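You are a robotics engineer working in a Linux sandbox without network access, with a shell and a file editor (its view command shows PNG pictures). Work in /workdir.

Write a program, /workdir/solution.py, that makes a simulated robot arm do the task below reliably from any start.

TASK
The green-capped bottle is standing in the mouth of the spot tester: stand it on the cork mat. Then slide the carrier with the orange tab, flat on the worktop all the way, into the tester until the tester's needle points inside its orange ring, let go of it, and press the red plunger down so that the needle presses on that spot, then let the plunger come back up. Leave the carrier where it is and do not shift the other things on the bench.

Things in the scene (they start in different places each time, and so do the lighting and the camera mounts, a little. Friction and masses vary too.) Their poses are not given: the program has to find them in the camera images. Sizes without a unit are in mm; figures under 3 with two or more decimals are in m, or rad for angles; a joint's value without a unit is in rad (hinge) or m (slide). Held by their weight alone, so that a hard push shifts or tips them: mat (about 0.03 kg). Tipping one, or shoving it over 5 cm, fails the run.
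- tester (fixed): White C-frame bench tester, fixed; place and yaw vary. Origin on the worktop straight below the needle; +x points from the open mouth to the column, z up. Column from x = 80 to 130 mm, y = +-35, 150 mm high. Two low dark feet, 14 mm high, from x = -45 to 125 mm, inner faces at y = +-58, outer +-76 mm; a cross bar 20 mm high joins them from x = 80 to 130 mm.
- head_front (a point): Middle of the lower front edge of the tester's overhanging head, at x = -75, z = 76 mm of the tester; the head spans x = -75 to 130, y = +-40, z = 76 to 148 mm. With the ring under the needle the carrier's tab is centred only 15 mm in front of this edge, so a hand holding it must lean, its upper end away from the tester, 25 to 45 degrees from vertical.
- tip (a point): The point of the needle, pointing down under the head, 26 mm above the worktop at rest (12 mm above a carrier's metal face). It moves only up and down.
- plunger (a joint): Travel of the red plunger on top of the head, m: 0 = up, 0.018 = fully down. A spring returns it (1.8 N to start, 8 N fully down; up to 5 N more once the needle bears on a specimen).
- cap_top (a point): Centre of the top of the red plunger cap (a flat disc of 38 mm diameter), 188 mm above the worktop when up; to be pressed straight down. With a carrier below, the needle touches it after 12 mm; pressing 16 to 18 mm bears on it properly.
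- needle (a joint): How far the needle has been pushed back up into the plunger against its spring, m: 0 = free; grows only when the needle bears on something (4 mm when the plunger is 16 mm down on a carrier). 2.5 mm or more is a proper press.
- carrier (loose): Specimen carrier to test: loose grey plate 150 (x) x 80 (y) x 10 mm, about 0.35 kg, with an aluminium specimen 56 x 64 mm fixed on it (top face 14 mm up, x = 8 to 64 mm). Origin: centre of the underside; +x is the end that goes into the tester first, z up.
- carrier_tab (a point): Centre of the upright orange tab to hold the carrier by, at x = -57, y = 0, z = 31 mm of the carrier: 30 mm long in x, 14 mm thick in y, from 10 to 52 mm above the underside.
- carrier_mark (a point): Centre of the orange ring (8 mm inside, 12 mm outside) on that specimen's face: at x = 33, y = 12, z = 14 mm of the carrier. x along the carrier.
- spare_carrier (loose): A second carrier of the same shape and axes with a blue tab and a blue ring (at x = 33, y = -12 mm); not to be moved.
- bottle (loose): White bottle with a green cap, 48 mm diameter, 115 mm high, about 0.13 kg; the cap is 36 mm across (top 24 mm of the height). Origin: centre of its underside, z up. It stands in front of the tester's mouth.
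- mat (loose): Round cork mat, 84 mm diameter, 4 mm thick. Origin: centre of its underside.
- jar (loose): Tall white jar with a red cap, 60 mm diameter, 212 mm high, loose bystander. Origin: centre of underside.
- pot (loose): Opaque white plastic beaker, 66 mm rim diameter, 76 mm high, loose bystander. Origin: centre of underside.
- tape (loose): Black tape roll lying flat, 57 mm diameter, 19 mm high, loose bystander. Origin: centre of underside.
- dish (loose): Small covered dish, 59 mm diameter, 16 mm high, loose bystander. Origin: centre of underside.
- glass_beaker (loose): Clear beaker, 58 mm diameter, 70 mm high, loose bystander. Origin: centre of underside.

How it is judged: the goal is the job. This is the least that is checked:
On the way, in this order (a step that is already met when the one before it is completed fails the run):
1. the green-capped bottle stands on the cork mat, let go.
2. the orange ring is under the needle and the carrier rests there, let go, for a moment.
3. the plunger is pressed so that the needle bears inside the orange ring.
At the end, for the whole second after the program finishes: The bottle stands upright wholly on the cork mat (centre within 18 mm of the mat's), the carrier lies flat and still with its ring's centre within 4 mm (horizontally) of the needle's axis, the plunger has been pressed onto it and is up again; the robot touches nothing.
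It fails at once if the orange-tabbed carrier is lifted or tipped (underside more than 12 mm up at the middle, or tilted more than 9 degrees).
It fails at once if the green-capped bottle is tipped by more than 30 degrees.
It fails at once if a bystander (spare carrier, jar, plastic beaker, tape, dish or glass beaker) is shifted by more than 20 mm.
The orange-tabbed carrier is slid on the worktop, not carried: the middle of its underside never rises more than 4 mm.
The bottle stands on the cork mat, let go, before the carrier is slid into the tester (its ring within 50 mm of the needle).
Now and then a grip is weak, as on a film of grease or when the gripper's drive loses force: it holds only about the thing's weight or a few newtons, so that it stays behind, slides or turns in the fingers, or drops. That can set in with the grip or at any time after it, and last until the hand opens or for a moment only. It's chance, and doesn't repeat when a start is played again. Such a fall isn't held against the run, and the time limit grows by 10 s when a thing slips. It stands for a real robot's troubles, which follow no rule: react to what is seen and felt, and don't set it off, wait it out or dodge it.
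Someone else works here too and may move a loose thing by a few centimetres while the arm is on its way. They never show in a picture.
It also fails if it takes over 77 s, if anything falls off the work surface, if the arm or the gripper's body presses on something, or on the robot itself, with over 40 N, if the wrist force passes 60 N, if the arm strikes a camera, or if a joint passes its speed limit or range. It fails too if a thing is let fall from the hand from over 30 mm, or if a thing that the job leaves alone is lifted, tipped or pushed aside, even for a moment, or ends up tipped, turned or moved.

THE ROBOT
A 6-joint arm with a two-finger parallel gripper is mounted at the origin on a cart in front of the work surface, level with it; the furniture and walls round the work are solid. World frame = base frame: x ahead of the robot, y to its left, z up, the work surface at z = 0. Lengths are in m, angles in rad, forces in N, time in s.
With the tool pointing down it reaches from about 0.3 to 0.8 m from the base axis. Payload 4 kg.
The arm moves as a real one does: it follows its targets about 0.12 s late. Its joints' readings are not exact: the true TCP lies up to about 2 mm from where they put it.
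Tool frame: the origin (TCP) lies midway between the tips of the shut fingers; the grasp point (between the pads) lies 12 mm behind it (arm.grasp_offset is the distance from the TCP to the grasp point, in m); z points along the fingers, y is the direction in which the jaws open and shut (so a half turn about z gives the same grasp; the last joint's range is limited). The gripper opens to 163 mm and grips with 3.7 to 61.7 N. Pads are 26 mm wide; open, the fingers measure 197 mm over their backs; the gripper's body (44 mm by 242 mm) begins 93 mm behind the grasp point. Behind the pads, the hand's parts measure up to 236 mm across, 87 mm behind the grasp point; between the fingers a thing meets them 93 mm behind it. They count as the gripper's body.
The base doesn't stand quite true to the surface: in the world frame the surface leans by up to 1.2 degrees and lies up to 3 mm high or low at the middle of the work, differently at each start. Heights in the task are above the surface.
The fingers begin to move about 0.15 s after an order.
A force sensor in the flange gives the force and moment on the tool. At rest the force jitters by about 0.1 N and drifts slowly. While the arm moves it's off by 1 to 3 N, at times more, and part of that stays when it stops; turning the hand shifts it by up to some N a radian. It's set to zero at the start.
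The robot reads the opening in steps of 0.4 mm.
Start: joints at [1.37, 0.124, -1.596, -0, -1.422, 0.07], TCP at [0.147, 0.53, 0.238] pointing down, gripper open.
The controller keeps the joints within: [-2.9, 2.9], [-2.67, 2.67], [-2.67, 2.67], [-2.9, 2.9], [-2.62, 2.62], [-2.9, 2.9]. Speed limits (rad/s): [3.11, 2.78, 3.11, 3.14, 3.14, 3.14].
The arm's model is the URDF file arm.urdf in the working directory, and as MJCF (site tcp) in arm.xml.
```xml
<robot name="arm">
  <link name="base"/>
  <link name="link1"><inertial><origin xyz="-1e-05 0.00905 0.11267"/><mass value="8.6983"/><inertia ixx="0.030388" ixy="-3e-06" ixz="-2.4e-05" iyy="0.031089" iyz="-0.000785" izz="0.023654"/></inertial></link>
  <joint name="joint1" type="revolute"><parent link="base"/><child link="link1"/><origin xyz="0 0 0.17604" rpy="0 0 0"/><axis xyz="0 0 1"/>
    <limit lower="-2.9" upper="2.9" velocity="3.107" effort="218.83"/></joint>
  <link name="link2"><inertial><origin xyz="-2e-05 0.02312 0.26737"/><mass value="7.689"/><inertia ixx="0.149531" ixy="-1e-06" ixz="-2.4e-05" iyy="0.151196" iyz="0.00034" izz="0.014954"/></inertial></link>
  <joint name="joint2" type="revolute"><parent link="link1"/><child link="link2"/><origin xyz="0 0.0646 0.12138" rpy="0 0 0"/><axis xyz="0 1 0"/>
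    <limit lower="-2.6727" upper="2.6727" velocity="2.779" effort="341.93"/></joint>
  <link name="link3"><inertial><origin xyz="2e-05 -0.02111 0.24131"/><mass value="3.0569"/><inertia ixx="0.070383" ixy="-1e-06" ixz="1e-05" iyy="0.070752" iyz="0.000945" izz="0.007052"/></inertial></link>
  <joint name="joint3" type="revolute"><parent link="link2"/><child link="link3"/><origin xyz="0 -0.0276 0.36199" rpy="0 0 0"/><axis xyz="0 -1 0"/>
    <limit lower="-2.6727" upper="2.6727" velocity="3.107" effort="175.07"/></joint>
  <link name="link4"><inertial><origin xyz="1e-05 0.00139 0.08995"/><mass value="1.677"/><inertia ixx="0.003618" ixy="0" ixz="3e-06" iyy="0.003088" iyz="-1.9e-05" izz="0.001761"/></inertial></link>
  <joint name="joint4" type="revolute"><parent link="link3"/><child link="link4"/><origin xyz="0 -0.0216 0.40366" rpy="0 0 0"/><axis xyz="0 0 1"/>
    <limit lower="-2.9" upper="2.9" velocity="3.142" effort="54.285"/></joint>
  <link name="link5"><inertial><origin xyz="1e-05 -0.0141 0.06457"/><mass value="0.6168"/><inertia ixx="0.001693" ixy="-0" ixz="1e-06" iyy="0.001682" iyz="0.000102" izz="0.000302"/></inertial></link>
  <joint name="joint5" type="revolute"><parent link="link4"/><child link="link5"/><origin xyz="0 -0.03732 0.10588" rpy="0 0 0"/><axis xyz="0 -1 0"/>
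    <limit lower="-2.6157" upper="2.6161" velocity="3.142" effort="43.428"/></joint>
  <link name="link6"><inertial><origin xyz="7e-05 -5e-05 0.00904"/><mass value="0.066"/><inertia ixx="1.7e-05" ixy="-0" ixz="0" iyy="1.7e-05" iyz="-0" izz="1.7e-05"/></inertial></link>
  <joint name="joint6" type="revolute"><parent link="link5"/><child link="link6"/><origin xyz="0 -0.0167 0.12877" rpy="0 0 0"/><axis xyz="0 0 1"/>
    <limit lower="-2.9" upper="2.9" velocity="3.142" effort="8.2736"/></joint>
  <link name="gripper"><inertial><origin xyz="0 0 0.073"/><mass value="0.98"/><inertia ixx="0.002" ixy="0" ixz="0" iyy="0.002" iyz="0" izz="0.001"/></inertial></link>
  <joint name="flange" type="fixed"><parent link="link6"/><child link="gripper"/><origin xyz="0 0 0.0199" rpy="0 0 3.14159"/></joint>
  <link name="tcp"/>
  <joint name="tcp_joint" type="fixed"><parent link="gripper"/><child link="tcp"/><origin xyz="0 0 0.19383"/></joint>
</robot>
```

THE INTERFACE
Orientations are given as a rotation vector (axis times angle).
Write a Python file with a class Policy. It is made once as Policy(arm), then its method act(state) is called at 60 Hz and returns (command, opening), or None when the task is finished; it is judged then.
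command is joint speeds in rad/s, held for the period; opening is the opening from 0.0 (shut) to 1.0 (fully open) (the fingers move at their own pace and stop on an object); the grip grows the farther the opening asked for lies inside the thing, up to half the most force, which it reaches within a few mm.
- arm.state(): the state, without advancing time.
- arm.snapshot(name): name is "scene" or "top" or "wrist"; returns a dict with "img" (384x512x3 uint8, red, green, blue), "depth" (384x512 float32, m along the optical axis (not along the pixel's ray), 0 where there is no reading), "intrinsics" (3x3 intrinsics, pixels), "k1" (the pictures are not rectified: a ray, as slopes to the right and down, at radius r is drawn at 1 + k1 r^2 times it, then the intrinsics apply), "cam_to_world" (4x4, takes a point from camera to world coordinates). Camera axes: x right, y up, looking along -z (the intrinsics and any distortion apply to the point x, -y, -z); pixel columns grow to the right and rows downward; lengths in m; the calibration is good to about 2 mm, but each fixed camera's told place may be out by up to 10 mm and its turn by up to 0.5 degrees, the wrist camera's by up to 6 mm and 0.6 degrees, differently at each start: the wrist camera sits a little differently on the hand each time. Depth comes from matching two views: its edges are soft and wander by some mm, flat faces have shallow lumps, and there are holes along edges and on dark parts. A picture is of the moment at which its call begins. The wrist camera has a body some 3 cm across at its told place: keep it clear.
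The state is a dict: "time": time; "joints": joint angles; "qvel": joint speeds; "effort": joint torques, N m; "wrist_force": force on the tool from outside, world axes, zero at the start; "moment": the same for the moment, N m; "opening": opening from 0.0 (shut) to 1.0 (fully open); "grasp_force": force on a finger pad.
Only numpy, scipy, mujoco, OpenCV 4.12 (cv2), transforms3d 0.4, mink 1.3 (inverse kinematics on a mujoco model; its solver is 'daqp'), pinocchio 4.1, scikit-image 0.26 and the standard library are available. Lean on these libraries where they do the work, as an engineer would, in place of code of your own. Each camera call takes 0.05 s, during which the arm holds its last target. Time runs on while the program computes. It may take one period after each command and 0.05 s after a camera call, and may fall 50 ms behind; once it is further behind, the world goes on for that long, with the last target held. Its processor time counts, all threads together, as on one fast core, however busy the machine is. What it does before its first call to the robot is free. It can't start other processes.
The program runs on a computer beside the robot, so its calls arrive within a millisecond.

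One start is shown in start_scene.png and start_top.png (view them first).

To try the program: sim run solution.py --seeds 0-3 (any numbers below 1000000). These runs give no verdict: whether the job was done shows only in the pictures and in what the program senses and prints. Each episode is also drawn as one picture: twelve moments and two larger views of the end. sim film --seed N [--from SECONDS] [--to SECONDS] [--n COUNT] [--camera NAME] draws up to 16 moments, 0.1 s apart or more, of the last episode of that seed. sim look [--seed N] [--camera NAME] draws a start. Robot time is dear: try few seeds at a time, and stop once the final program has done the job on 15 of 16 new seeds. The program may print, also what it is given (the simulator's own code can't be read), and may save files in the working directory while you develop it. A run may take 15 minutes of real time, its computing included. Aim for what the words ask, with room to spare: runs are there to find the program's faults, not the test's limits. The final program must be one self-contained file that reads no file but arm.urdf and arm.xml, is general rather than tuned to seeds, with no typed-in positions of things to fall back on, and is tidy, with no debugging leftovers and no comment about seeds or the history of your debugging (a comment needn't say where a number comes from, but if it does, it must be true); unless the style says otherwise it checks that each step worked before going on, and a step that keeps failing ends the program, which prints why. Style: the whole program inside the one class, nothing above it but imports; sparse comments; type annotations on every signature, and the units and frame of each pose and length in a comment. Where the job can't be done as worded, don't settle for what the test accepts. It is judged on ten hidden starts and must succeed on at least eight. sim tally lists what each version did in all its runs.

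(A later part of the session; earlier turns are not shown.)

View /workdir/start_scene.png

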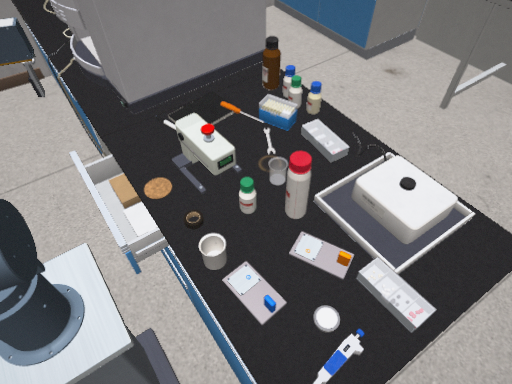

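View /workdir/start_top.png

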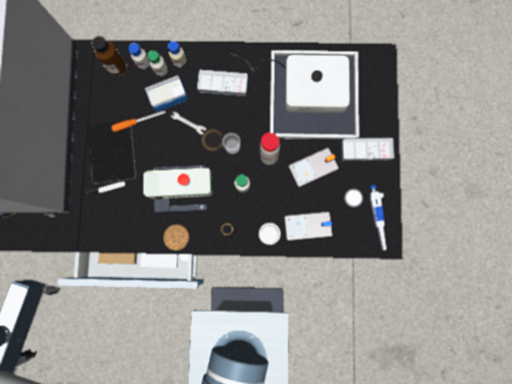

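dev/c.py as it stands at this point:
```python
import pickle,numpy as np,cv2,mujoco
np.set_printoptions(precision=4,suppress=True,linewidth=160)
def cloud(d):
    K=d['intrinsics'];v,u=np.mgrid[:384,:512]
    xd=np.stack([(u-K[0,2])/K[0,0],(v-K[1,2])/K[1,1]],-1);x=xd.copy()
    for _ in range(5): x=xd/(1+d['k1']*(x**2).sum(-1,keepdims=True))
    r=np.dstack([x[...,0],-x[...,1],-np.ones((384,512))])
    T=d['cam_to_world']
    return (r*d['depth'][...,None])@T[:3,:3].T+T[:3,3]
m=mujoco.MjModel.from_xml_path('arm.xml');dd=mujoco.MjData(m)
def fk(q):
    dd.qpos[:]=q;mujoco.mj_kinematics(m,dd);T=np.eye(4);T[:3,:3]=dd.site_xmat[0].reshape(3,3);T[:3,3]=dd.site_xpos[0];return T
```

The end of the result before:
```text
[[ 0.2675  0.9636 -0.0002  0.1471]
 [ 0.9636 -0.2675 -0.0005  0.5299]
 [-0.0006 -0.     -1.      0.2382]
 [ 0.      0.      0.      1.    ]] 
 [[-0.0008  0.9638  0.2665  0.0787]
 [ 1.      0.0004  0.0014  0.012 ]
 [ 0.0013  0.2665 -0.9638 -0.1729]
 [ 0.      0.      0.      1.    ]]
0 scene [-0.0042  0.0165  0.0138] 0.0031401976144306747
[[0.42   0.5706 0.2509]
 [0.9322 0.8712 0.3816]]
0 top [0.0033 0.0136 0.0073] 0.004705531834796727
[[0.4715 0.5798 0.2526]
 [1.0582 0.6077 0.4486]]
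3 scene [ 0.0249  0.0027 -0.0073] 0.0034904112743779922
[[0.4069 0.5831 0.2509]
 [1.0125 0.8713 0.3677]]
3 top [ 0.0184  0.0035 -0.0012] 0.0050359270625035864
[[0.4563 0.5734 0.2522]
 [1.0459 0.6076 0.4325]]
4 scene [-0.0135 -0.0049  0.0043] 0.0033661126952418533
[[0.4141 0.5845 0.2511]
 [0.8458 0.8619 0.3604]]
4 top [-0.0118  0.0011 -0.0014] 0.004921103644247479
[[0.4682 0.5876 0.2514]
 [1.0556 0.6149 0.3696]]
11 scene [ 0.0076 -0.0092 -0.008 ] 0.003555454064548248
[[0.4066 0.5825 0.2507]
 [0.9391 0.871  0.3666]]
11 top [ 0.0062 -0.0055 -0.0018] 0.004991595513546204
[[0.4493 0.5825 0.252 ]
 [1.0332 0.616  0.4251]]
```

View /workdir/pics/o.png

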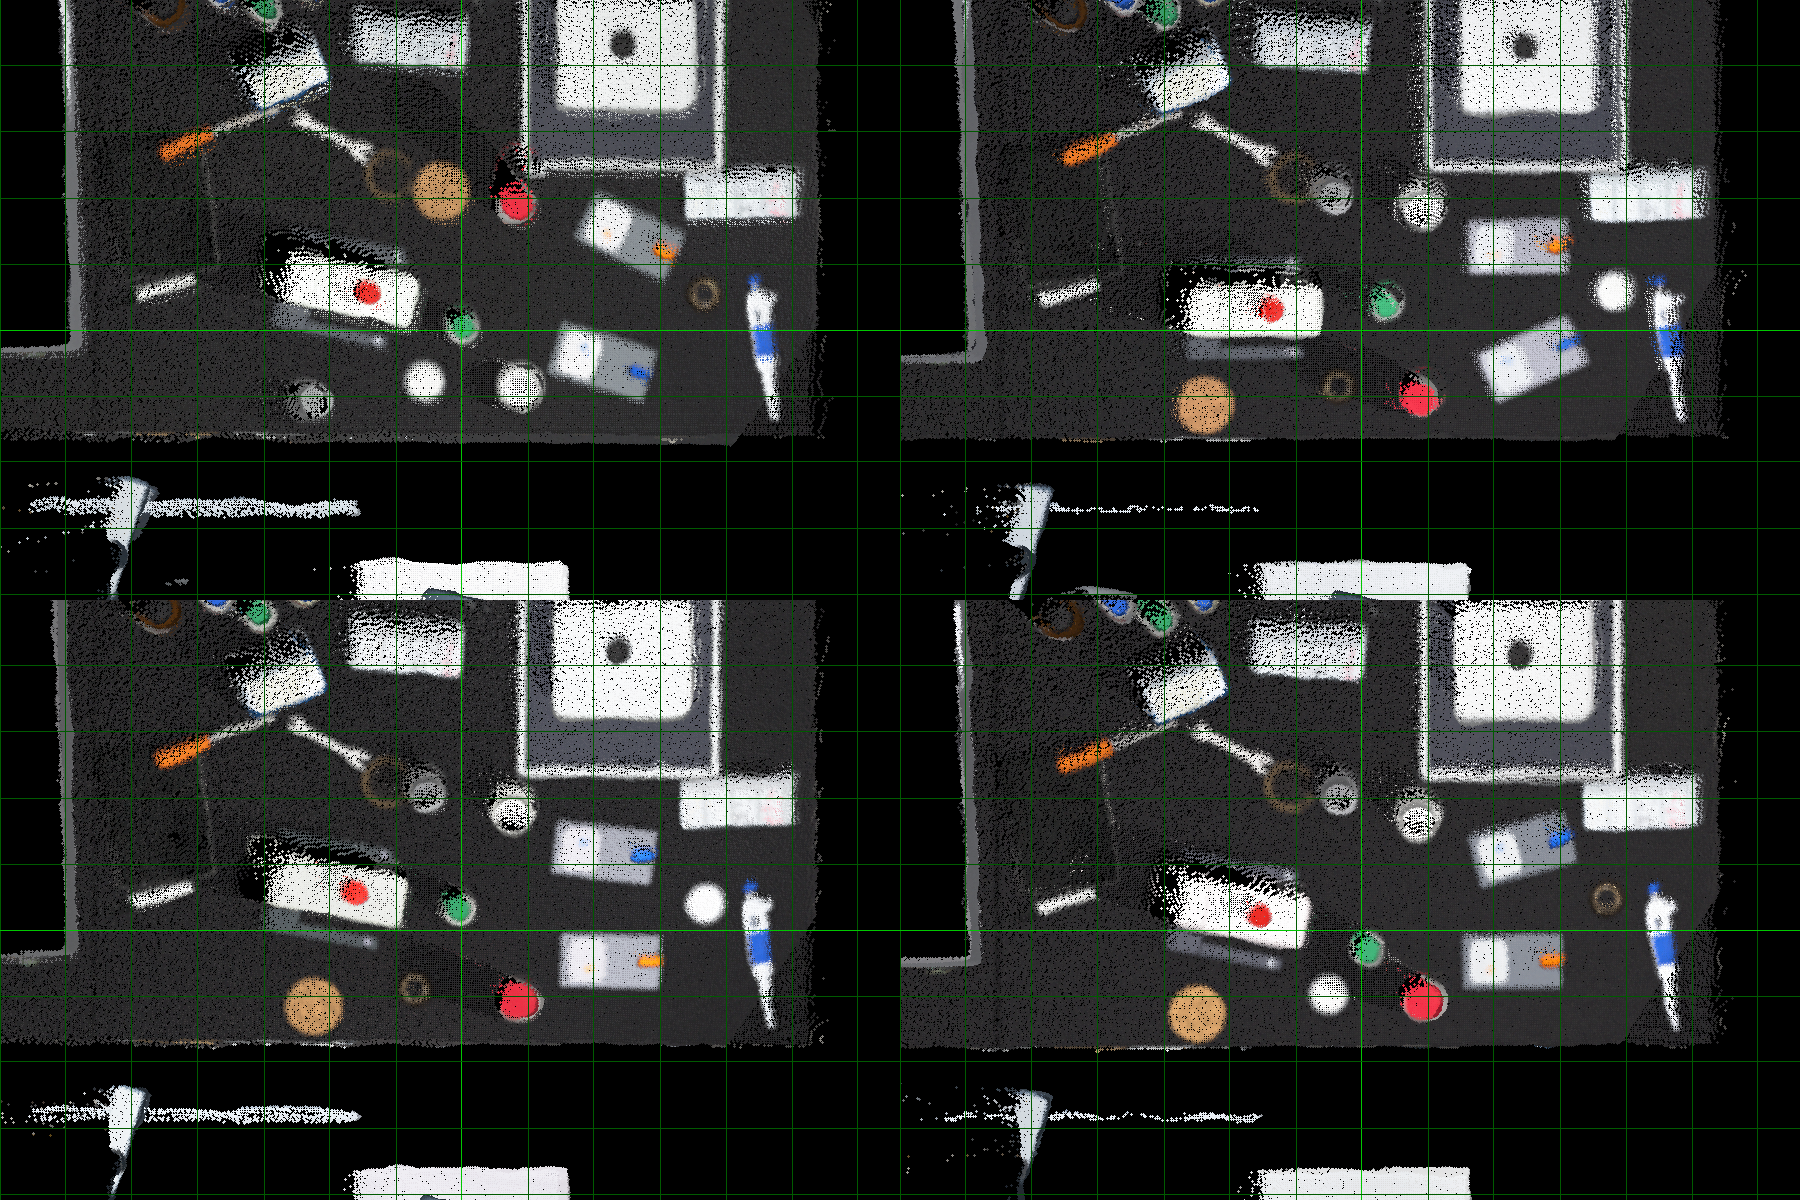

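```bash
cd /workdir; cat > dev/explore.py <<'E'
import numpy as np, pickle, time, mujoco
from scipy.spatial.transform import Rotation as R
class Policy:
    def __init__(s, arm):
        s.arm=arm; s.m=mujoco.MjModel.from_xml_path('arm.xml'); s.d=mujoco.MjData(s.m); s.g=s.run(); s.op=1.; s.log=[]; s.shots=[]
    def ik(s,p,Rm,q):
        q=q.copy();J=np.zeros((6,6))
        for _ in range(200):
            s.d.qpos[:]=q;mujoco.mj_kinematics(s.m,s.d);mujoco.mj_comPos(s.m,s.d);mujoco.mj_jacSite(s.m,s.d,J[:3],J[3:],0)
            e=np.r_[p-s.d.site_xpos[0],R.from_matrix(Rm@s.d.site_xmat[0].reshape(3,3).T).as_rotvec()]
            if abs(e).max()<1e-6:break
            dq=np.linalg.solve(J.T@J+1e-4*np.eye(6),J.T@e);q+=dq*min(1,.2/abs(dq).max())
        return q
    def act(s,st):
        s.st=st
        try: v=next(s.g)
        except StopIteration:
            fn='data/e_%d.pkl'%time.time_ns();pickle.dump((s.log,s.shots),open(fn,'wb'));print(fn);return None
        s.log.append((st,s.q.copy(),s.op));return v,s.op
    def go(s,p,yaw,lean):
        Rm=(R.from_euler('z',yaw,degrees=True)*R.from_euler('y',-lean,degrees=True)).as_matrix()@np.diag([1,-1,-1])
        q1=s.ik(np.array(p),Rm,s.q);q0=s.q.copy();print(q1.round(2));n=int(60*max(.8,abs(q1-q0).max()/1.1))
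        for i in range(1,n+1):
            t=i/n;q=q0+(q1-q0)*(10*t**3-15*t**4+6*t**5);v=(q-s.q)*60;s.q=q;yield v
        for i in range(25): yield np.zeros(6)
        s.shots.append(dict(state=s.arm.state(),**{n:s.arm.snapshot(n) for n in ('wrist','scene','top')}))
    def run(s):
        s.q=s.st['joints'].copy()
        s.shots.append(dict(state=s.arm.state(),**{n:s.arm.snapshot(n) for n in ('wrist','scene','top')}))
        yield from s.go([.52,.12,.33],0,10)
        s.op=.45
        yield from s.go([.54,0.05,.26],90,0)
        s.op=.25
        yield from s.go([.54,-.2,.3],90,10)
        s.op=.085
        yield from s.go([.54,-.25,.25],90,30)
        s.op=0
        yield from s.go([.53,0.04,.25],90,45)
        s.op=.45
        yield from s.go([.40,.15,.25],0,0)
        yield from s.go([.41,.15,.11],0,40)
        yield from s.go([.40,.15,.25],0,0)
E
sim run dev/explore.py --seeds 1-1;sim run dev/explore.py --seeds 3-3; cd data; set -- e_*; mv $1 e1.pkl; mv $2 e3.pkl; cd ..
cat > dev/m3.py <<'E'
from c import *
log,S=pickle.load(open('data/e1.pkl','rb'))
log3,S3=pickle.load(open('data/e3.pkl','rb'))
t=[s['wrist']['img'] for s in S[1:]]+[S3[i]['wrist']['img'] for i in (2,3,4,7)]
cv2.imwrite('pics/a.png',np.vstack([np.hstack(t[i:i+3]) for i in range(0,12,3)])[...,::-1])
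for st,q,op in log[:140:5]: print(round(st['time'],3),q-st['joints'],st['qvel'][0].round(3),st['wrist_force'],round(st['opening'],3))
E
python dev/m3.py; ls pics
```

View /workdir/pics/a.png

```text
seed 1: ran (14.68 s)
  peaks (forces smoothed over 0.04 s; joint_speed as a share of its limit): {'wrist_N': 16.5, 'joint_speed': 0.66}
  printed:
    [ 0.34 -0.1  -1.66 -0.06 -1.42  0.34]
    [ 0.16  0.1  -1.58  0.   -1.46 -1.41]
    [-0.38  0.25 -1.33  0.16 -1.63 -1.95]
    [-0.61  0.51 -1.14  0.43 -1.79 -2.16]
    [-0.32  0.23 -1.59  0.74 -1.62 -1.97]
    [ 0.45 -0.23 -1.91 -0.   -1.46  0.45]
    [ 0.76 -0.67 -2.74 -0.77 -0.69  1.28]
    [ 0.45 -0.23 -1.91  0.   -1.46  0.45]
    data/e_1799188040345144330.pkl
seed 1 drawn, picture: /workdir/pics/film_13_1.png
1 run
seed 3: ran (14.68 s)
  peaks (forces smoothed over 0.04 s; joint_speed as a share of its limit): {'wrist_N': 16.52, 'joint_speed': 0.66}; upsets: ['mat was moved 25 mm at 8.8 s']
  printed:
    [ 0.34 -0.1  -1.66 -0.06 -1.42  0.34]
    [ 0.16  0.1  -1.58  0.   -1.46 -1.41]
    [-0.38  0.25 -1.33  0.16 -1.63 -1.95]
    [-0.61  0.51 -1.14  0.43 -1.79 -2.16]
    [-0.32  0.23 -1.59  0.74 -1.62 -1.97]
    [ 0.45 -0.23 -1.91 -0.   -1.46  0.45]
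    [ 0.76 -0.67 -2.74 -0.77 -0.69  1.28]
    [ 0.45 -0.23 -1.91  0.   -1.46  0.45]
    data/e_1799188055377319226.pkl
seed 3 drawn, picture: /workdir/pics/film_14_3.png
1 run
0.0 [-0.0001 -0.     -0.     -0.      0.      0.    ] -0.0 [0. 0. 0.] 1.0
0.233 [-0.0108 -0.0023 -0.0006 -0.0006  0.      0.0028] -0.001 [ 0.0442 -0.1691  0.0565] 1.0
0.317 [-0.0538 -0.0121 -0.0032 -0.0032  0.0002  0.0135] -0.128 [-1.7189  1.219   0.5585] 1.0
0.4 [-0.1207 -0.028  -0.0085 -0.0084  0.0004  0.0292] -0.52 [-3.1735  1.3727  0.9559] 1.0
0.483 [-0.191  -0.0442 -0.0155 -0.0139  0.0008  0.0462] -1.044 [-3.2066  4.4931  0.1187] 1.0
0.567 [-0.2456 -0.0561 -0.0198 -0.0165  0.0013  0.0598] -1.554 [-1.3437  5.2258  2.4543] 1.0
0.65 [-0.2717 -0.0613 -0.0212 -0.0176  0.0018  0.067 ] -1.918 [-2.0715  2.7725 -3.4524] 1.0
0.733 [-0.264  -0.0589 -0.0207 -0.0167  0.0018  0.0662] -2.048 [-2.8615  2.5913 -5.426 ] 1.0
0.817 [-0.2241 -0.0492 -0.0186 -0.0142  0.0018  0.0576] -1.922 [-2.3981  0.8055 -1.8117] 1.0
0.9 [-0.1606 -0.0344 -0.015  -0.0105  0.002   0.0428] -1.566 [-3.4839 -1.3214  0.0892] 1.0
0.983 [-0.0884 -0.018  -0.0109 -0.0065  0.0022  0.0255] -1.058 [-4.0446 -3.7487 -0.0312] 1.0
1.067 [-0.0293 -0.0048 -0.0075 -0.0034  0.0022  0.0109] -0.524 [-7.5339 -2.8827 -0.2415] 1.0
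1.15 [-0.0034  0.0005 -0.006  -0.0023  0.0022  0.0038] -0.134 [-7.4795 -1.1642 -1.3803] 1.0
1.233 [-0.0001  0.0007 -0.0046 -0.0019  0.0014  0.0013] -0.002 [-7.3399  1.3564  0.0763] 1.0
1.317 [-0.0001  0.0007 -0.0029 -0.0014  0.0009  0.0005] 0.001 [-7.0718  1.0124  0.5273] 1.0
1.4 [-0.0001  0.0007 -0.0016 -0.0009  0.0007  0.0002] -0.001 [-6.9586  0.6264  0.5953] 1.0
1.483 [-0.0003  0.0007 -0.0011 -0.0006  0.0004  0.0001] 0.003 [-6.8486  0.514   0.4782] 1.0
1.717 [-0.0008  0.001  -0.0004 -0.0001  0.0001 -0.0023] -0.0 [-6.8798  0.5896  0.4437] 1.0
1.8 [-0.0023  0.0026  0.0003  0.0004 -0.0003 -0.0168] 0.001 [-7.1585  0.5968  0.6551] 1.0
1.883 [-0.0058  0.006   0.0018  0.0016 -0.0012 -0.0423] -0.002 [-7.4022  0.8125  0.9493] 0.942
1.967 [-0.0117  0.0103  0.0043  0.0037 -0.0027 -0.0777] -0.017 [-6.9712  1.9976  0.6417] 0.849
2.05 [-0.0171  0.0151  0.008   0.0067 -0.005  -0.1185] -0.064 [-6.7255  0.9045  0.092 ] 0.75
2.133 [-0.0216  0.0199  0.0119  0.0104 -0.0078 -0.1598] -0.103 [-7.9343  1.6672 -0.477 ] 0.651
2.217 [-0.0255  0.0241  0.0139  0.0117 -0.009  -0.1977] -0.134 [-4.8383  0.2377 -0.6217] 0.55
2.3 [-0.0286  0.0275  0.0149  0.0127 -0.0097 -0.2291] -0.162 [-4.333   0.7647  0.4928] 0.47
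2.383 [-0.0307  0.0297  0.0156  0.0135 -0.0103 -0.2516] -0.184 [-4.3554  1.058   0.7534] 0.453
2.467 [-0.0318  0.0307  0.0161  0.0139 -0.0106 -0.2634] -0.198 [-3.7871 -1.2372  0.1595] 0.45
2.55 [-0.0316  0.0302  0.016   0.0139 -0.0106 -0.2638] -0.204 [-2.5933  0.4357 -0.3586] 0.45
a.png
d.png
film_13_1.png
film_14_3.png
look_1.png
look_2.png
look_3.png
look_4.png
look_5.png
look_6.png
o.png
scenes.png
tops.png
```

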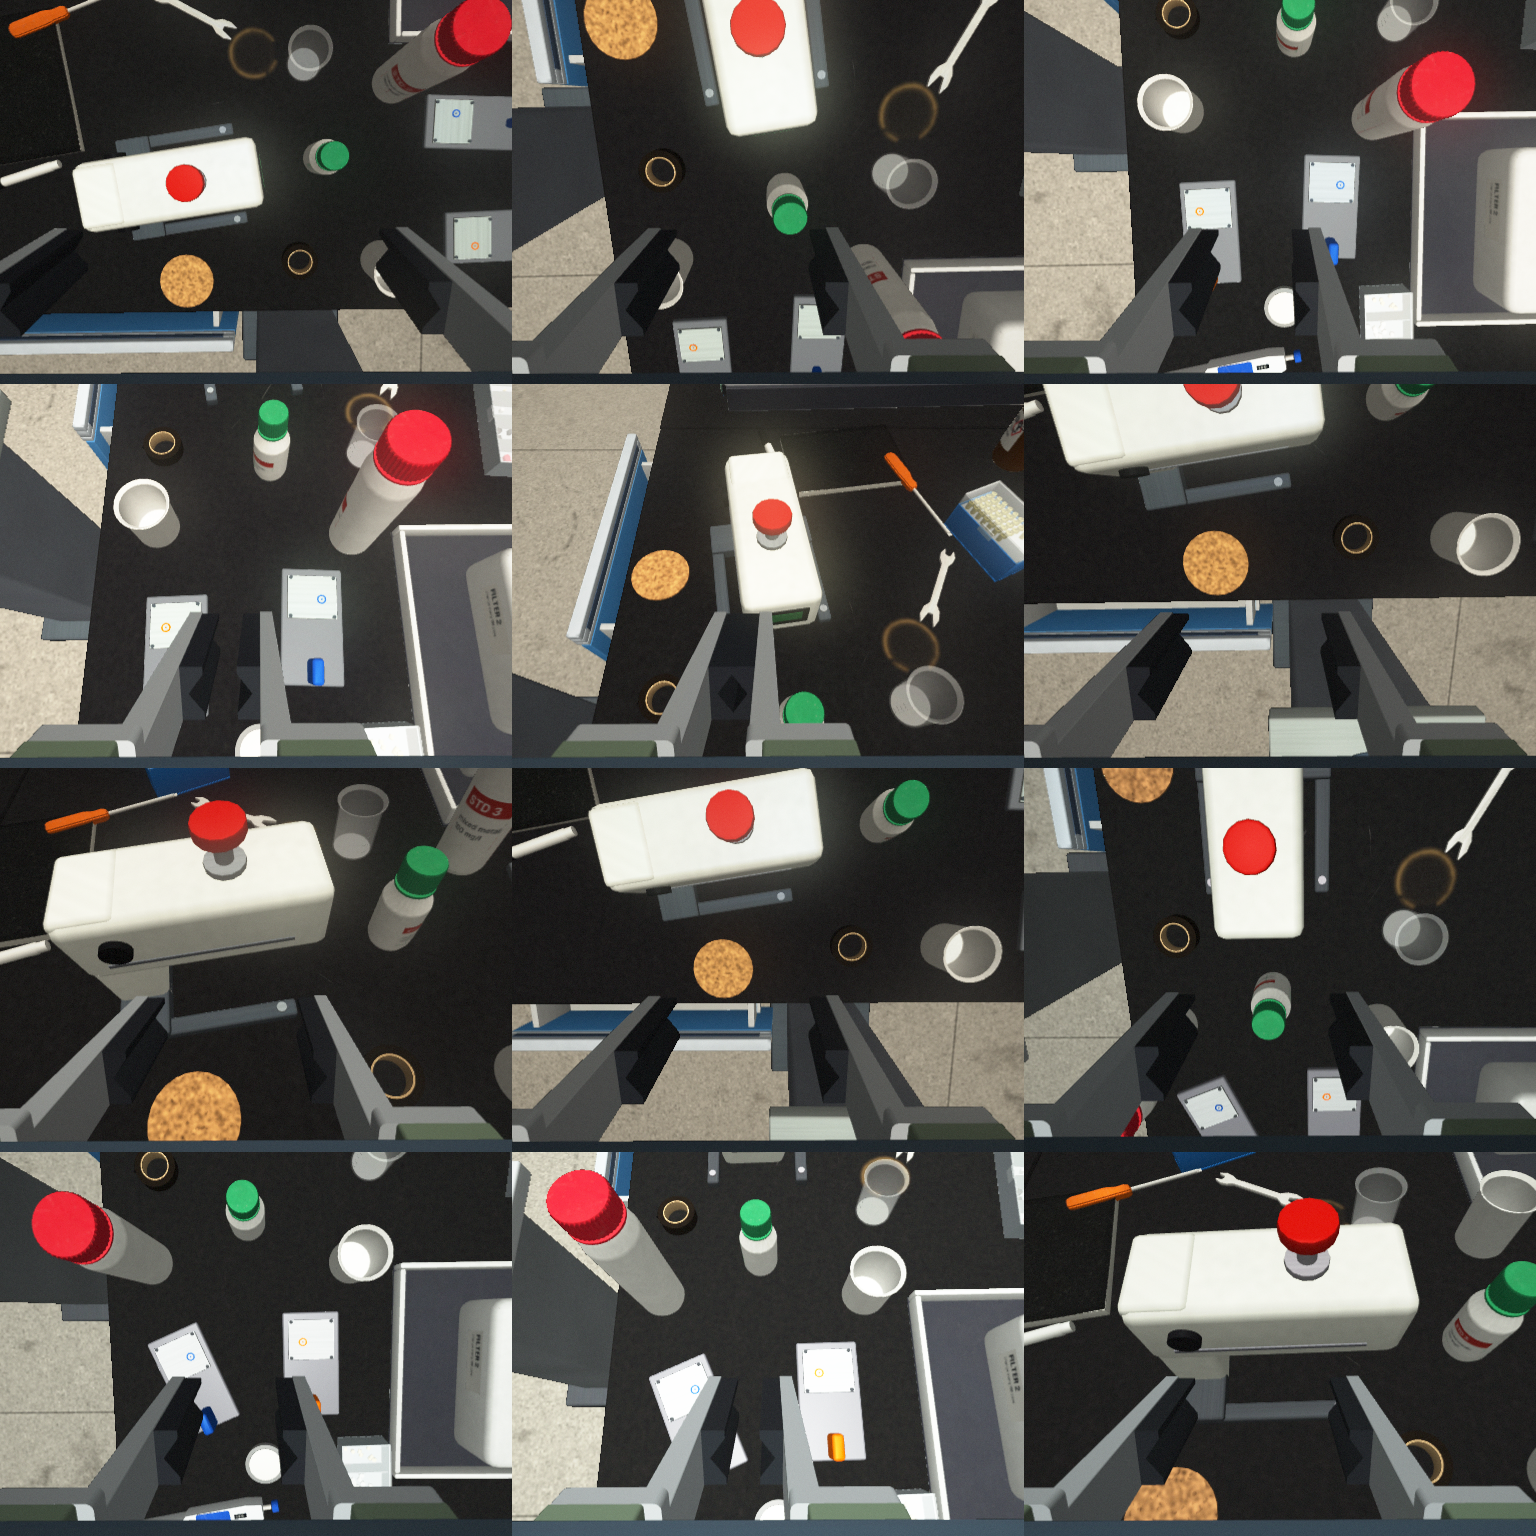

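```bash
cd /workdir; cat > dev/m4.py <<'E'
from c import *
log,S=pickle.load(open('data/e1.pkl','rb'))
t=[S[i][n]['img'] for n in ('scene',) for i in (1,2,3,4,5,6)]
cv2.imwrite('pics/a.png',cv2.resize(np.vstack([np.hstack(t[i:i+3]) for i in range(0,6,3)])[...,::-1],None,fx=1.25,fy=1.25))
r=[]
for i in (1,2,3,5,6):
    s=S[i];T=np.linalg.inv(fk(s['state']['joints']))
    im=np.full((1100,400,3),255,np.uint8)
    for n in ('scene','top','wrist'):
        ok=s[n]['depth']>0;P=cloud(s[n])[ok];c=s[n]['img'][ok];k=P[:,2]>.235;p=P[k]@T[:3,:3].T+T[:3,3]
        for a,b in zip(p,c[k]):
            if abs(a[0])<.2 and abs(a[1])<.2 and -.5<a[2]<.02:
                b=(0,0,255) if n=='wrist' else (b[::-1]*.7).tolist()
                cv2.circle(im,(int(200+a[0]*1000),int(500+a[2]*1000)),1,b,-1);cv2.circle(im,(int(200+a[1]*1000),int(1050+a[2]*1000)),1,b,-1)
    im[::50]=(0,200,0);im[:,::50]=(0,200,0);r.append(im)
cv2.imwrite('pics/b.png',np.hstack(r))
E
python dev/m4.py
```

View /workdir/pics/a.png

View /workdir/pics/b.png

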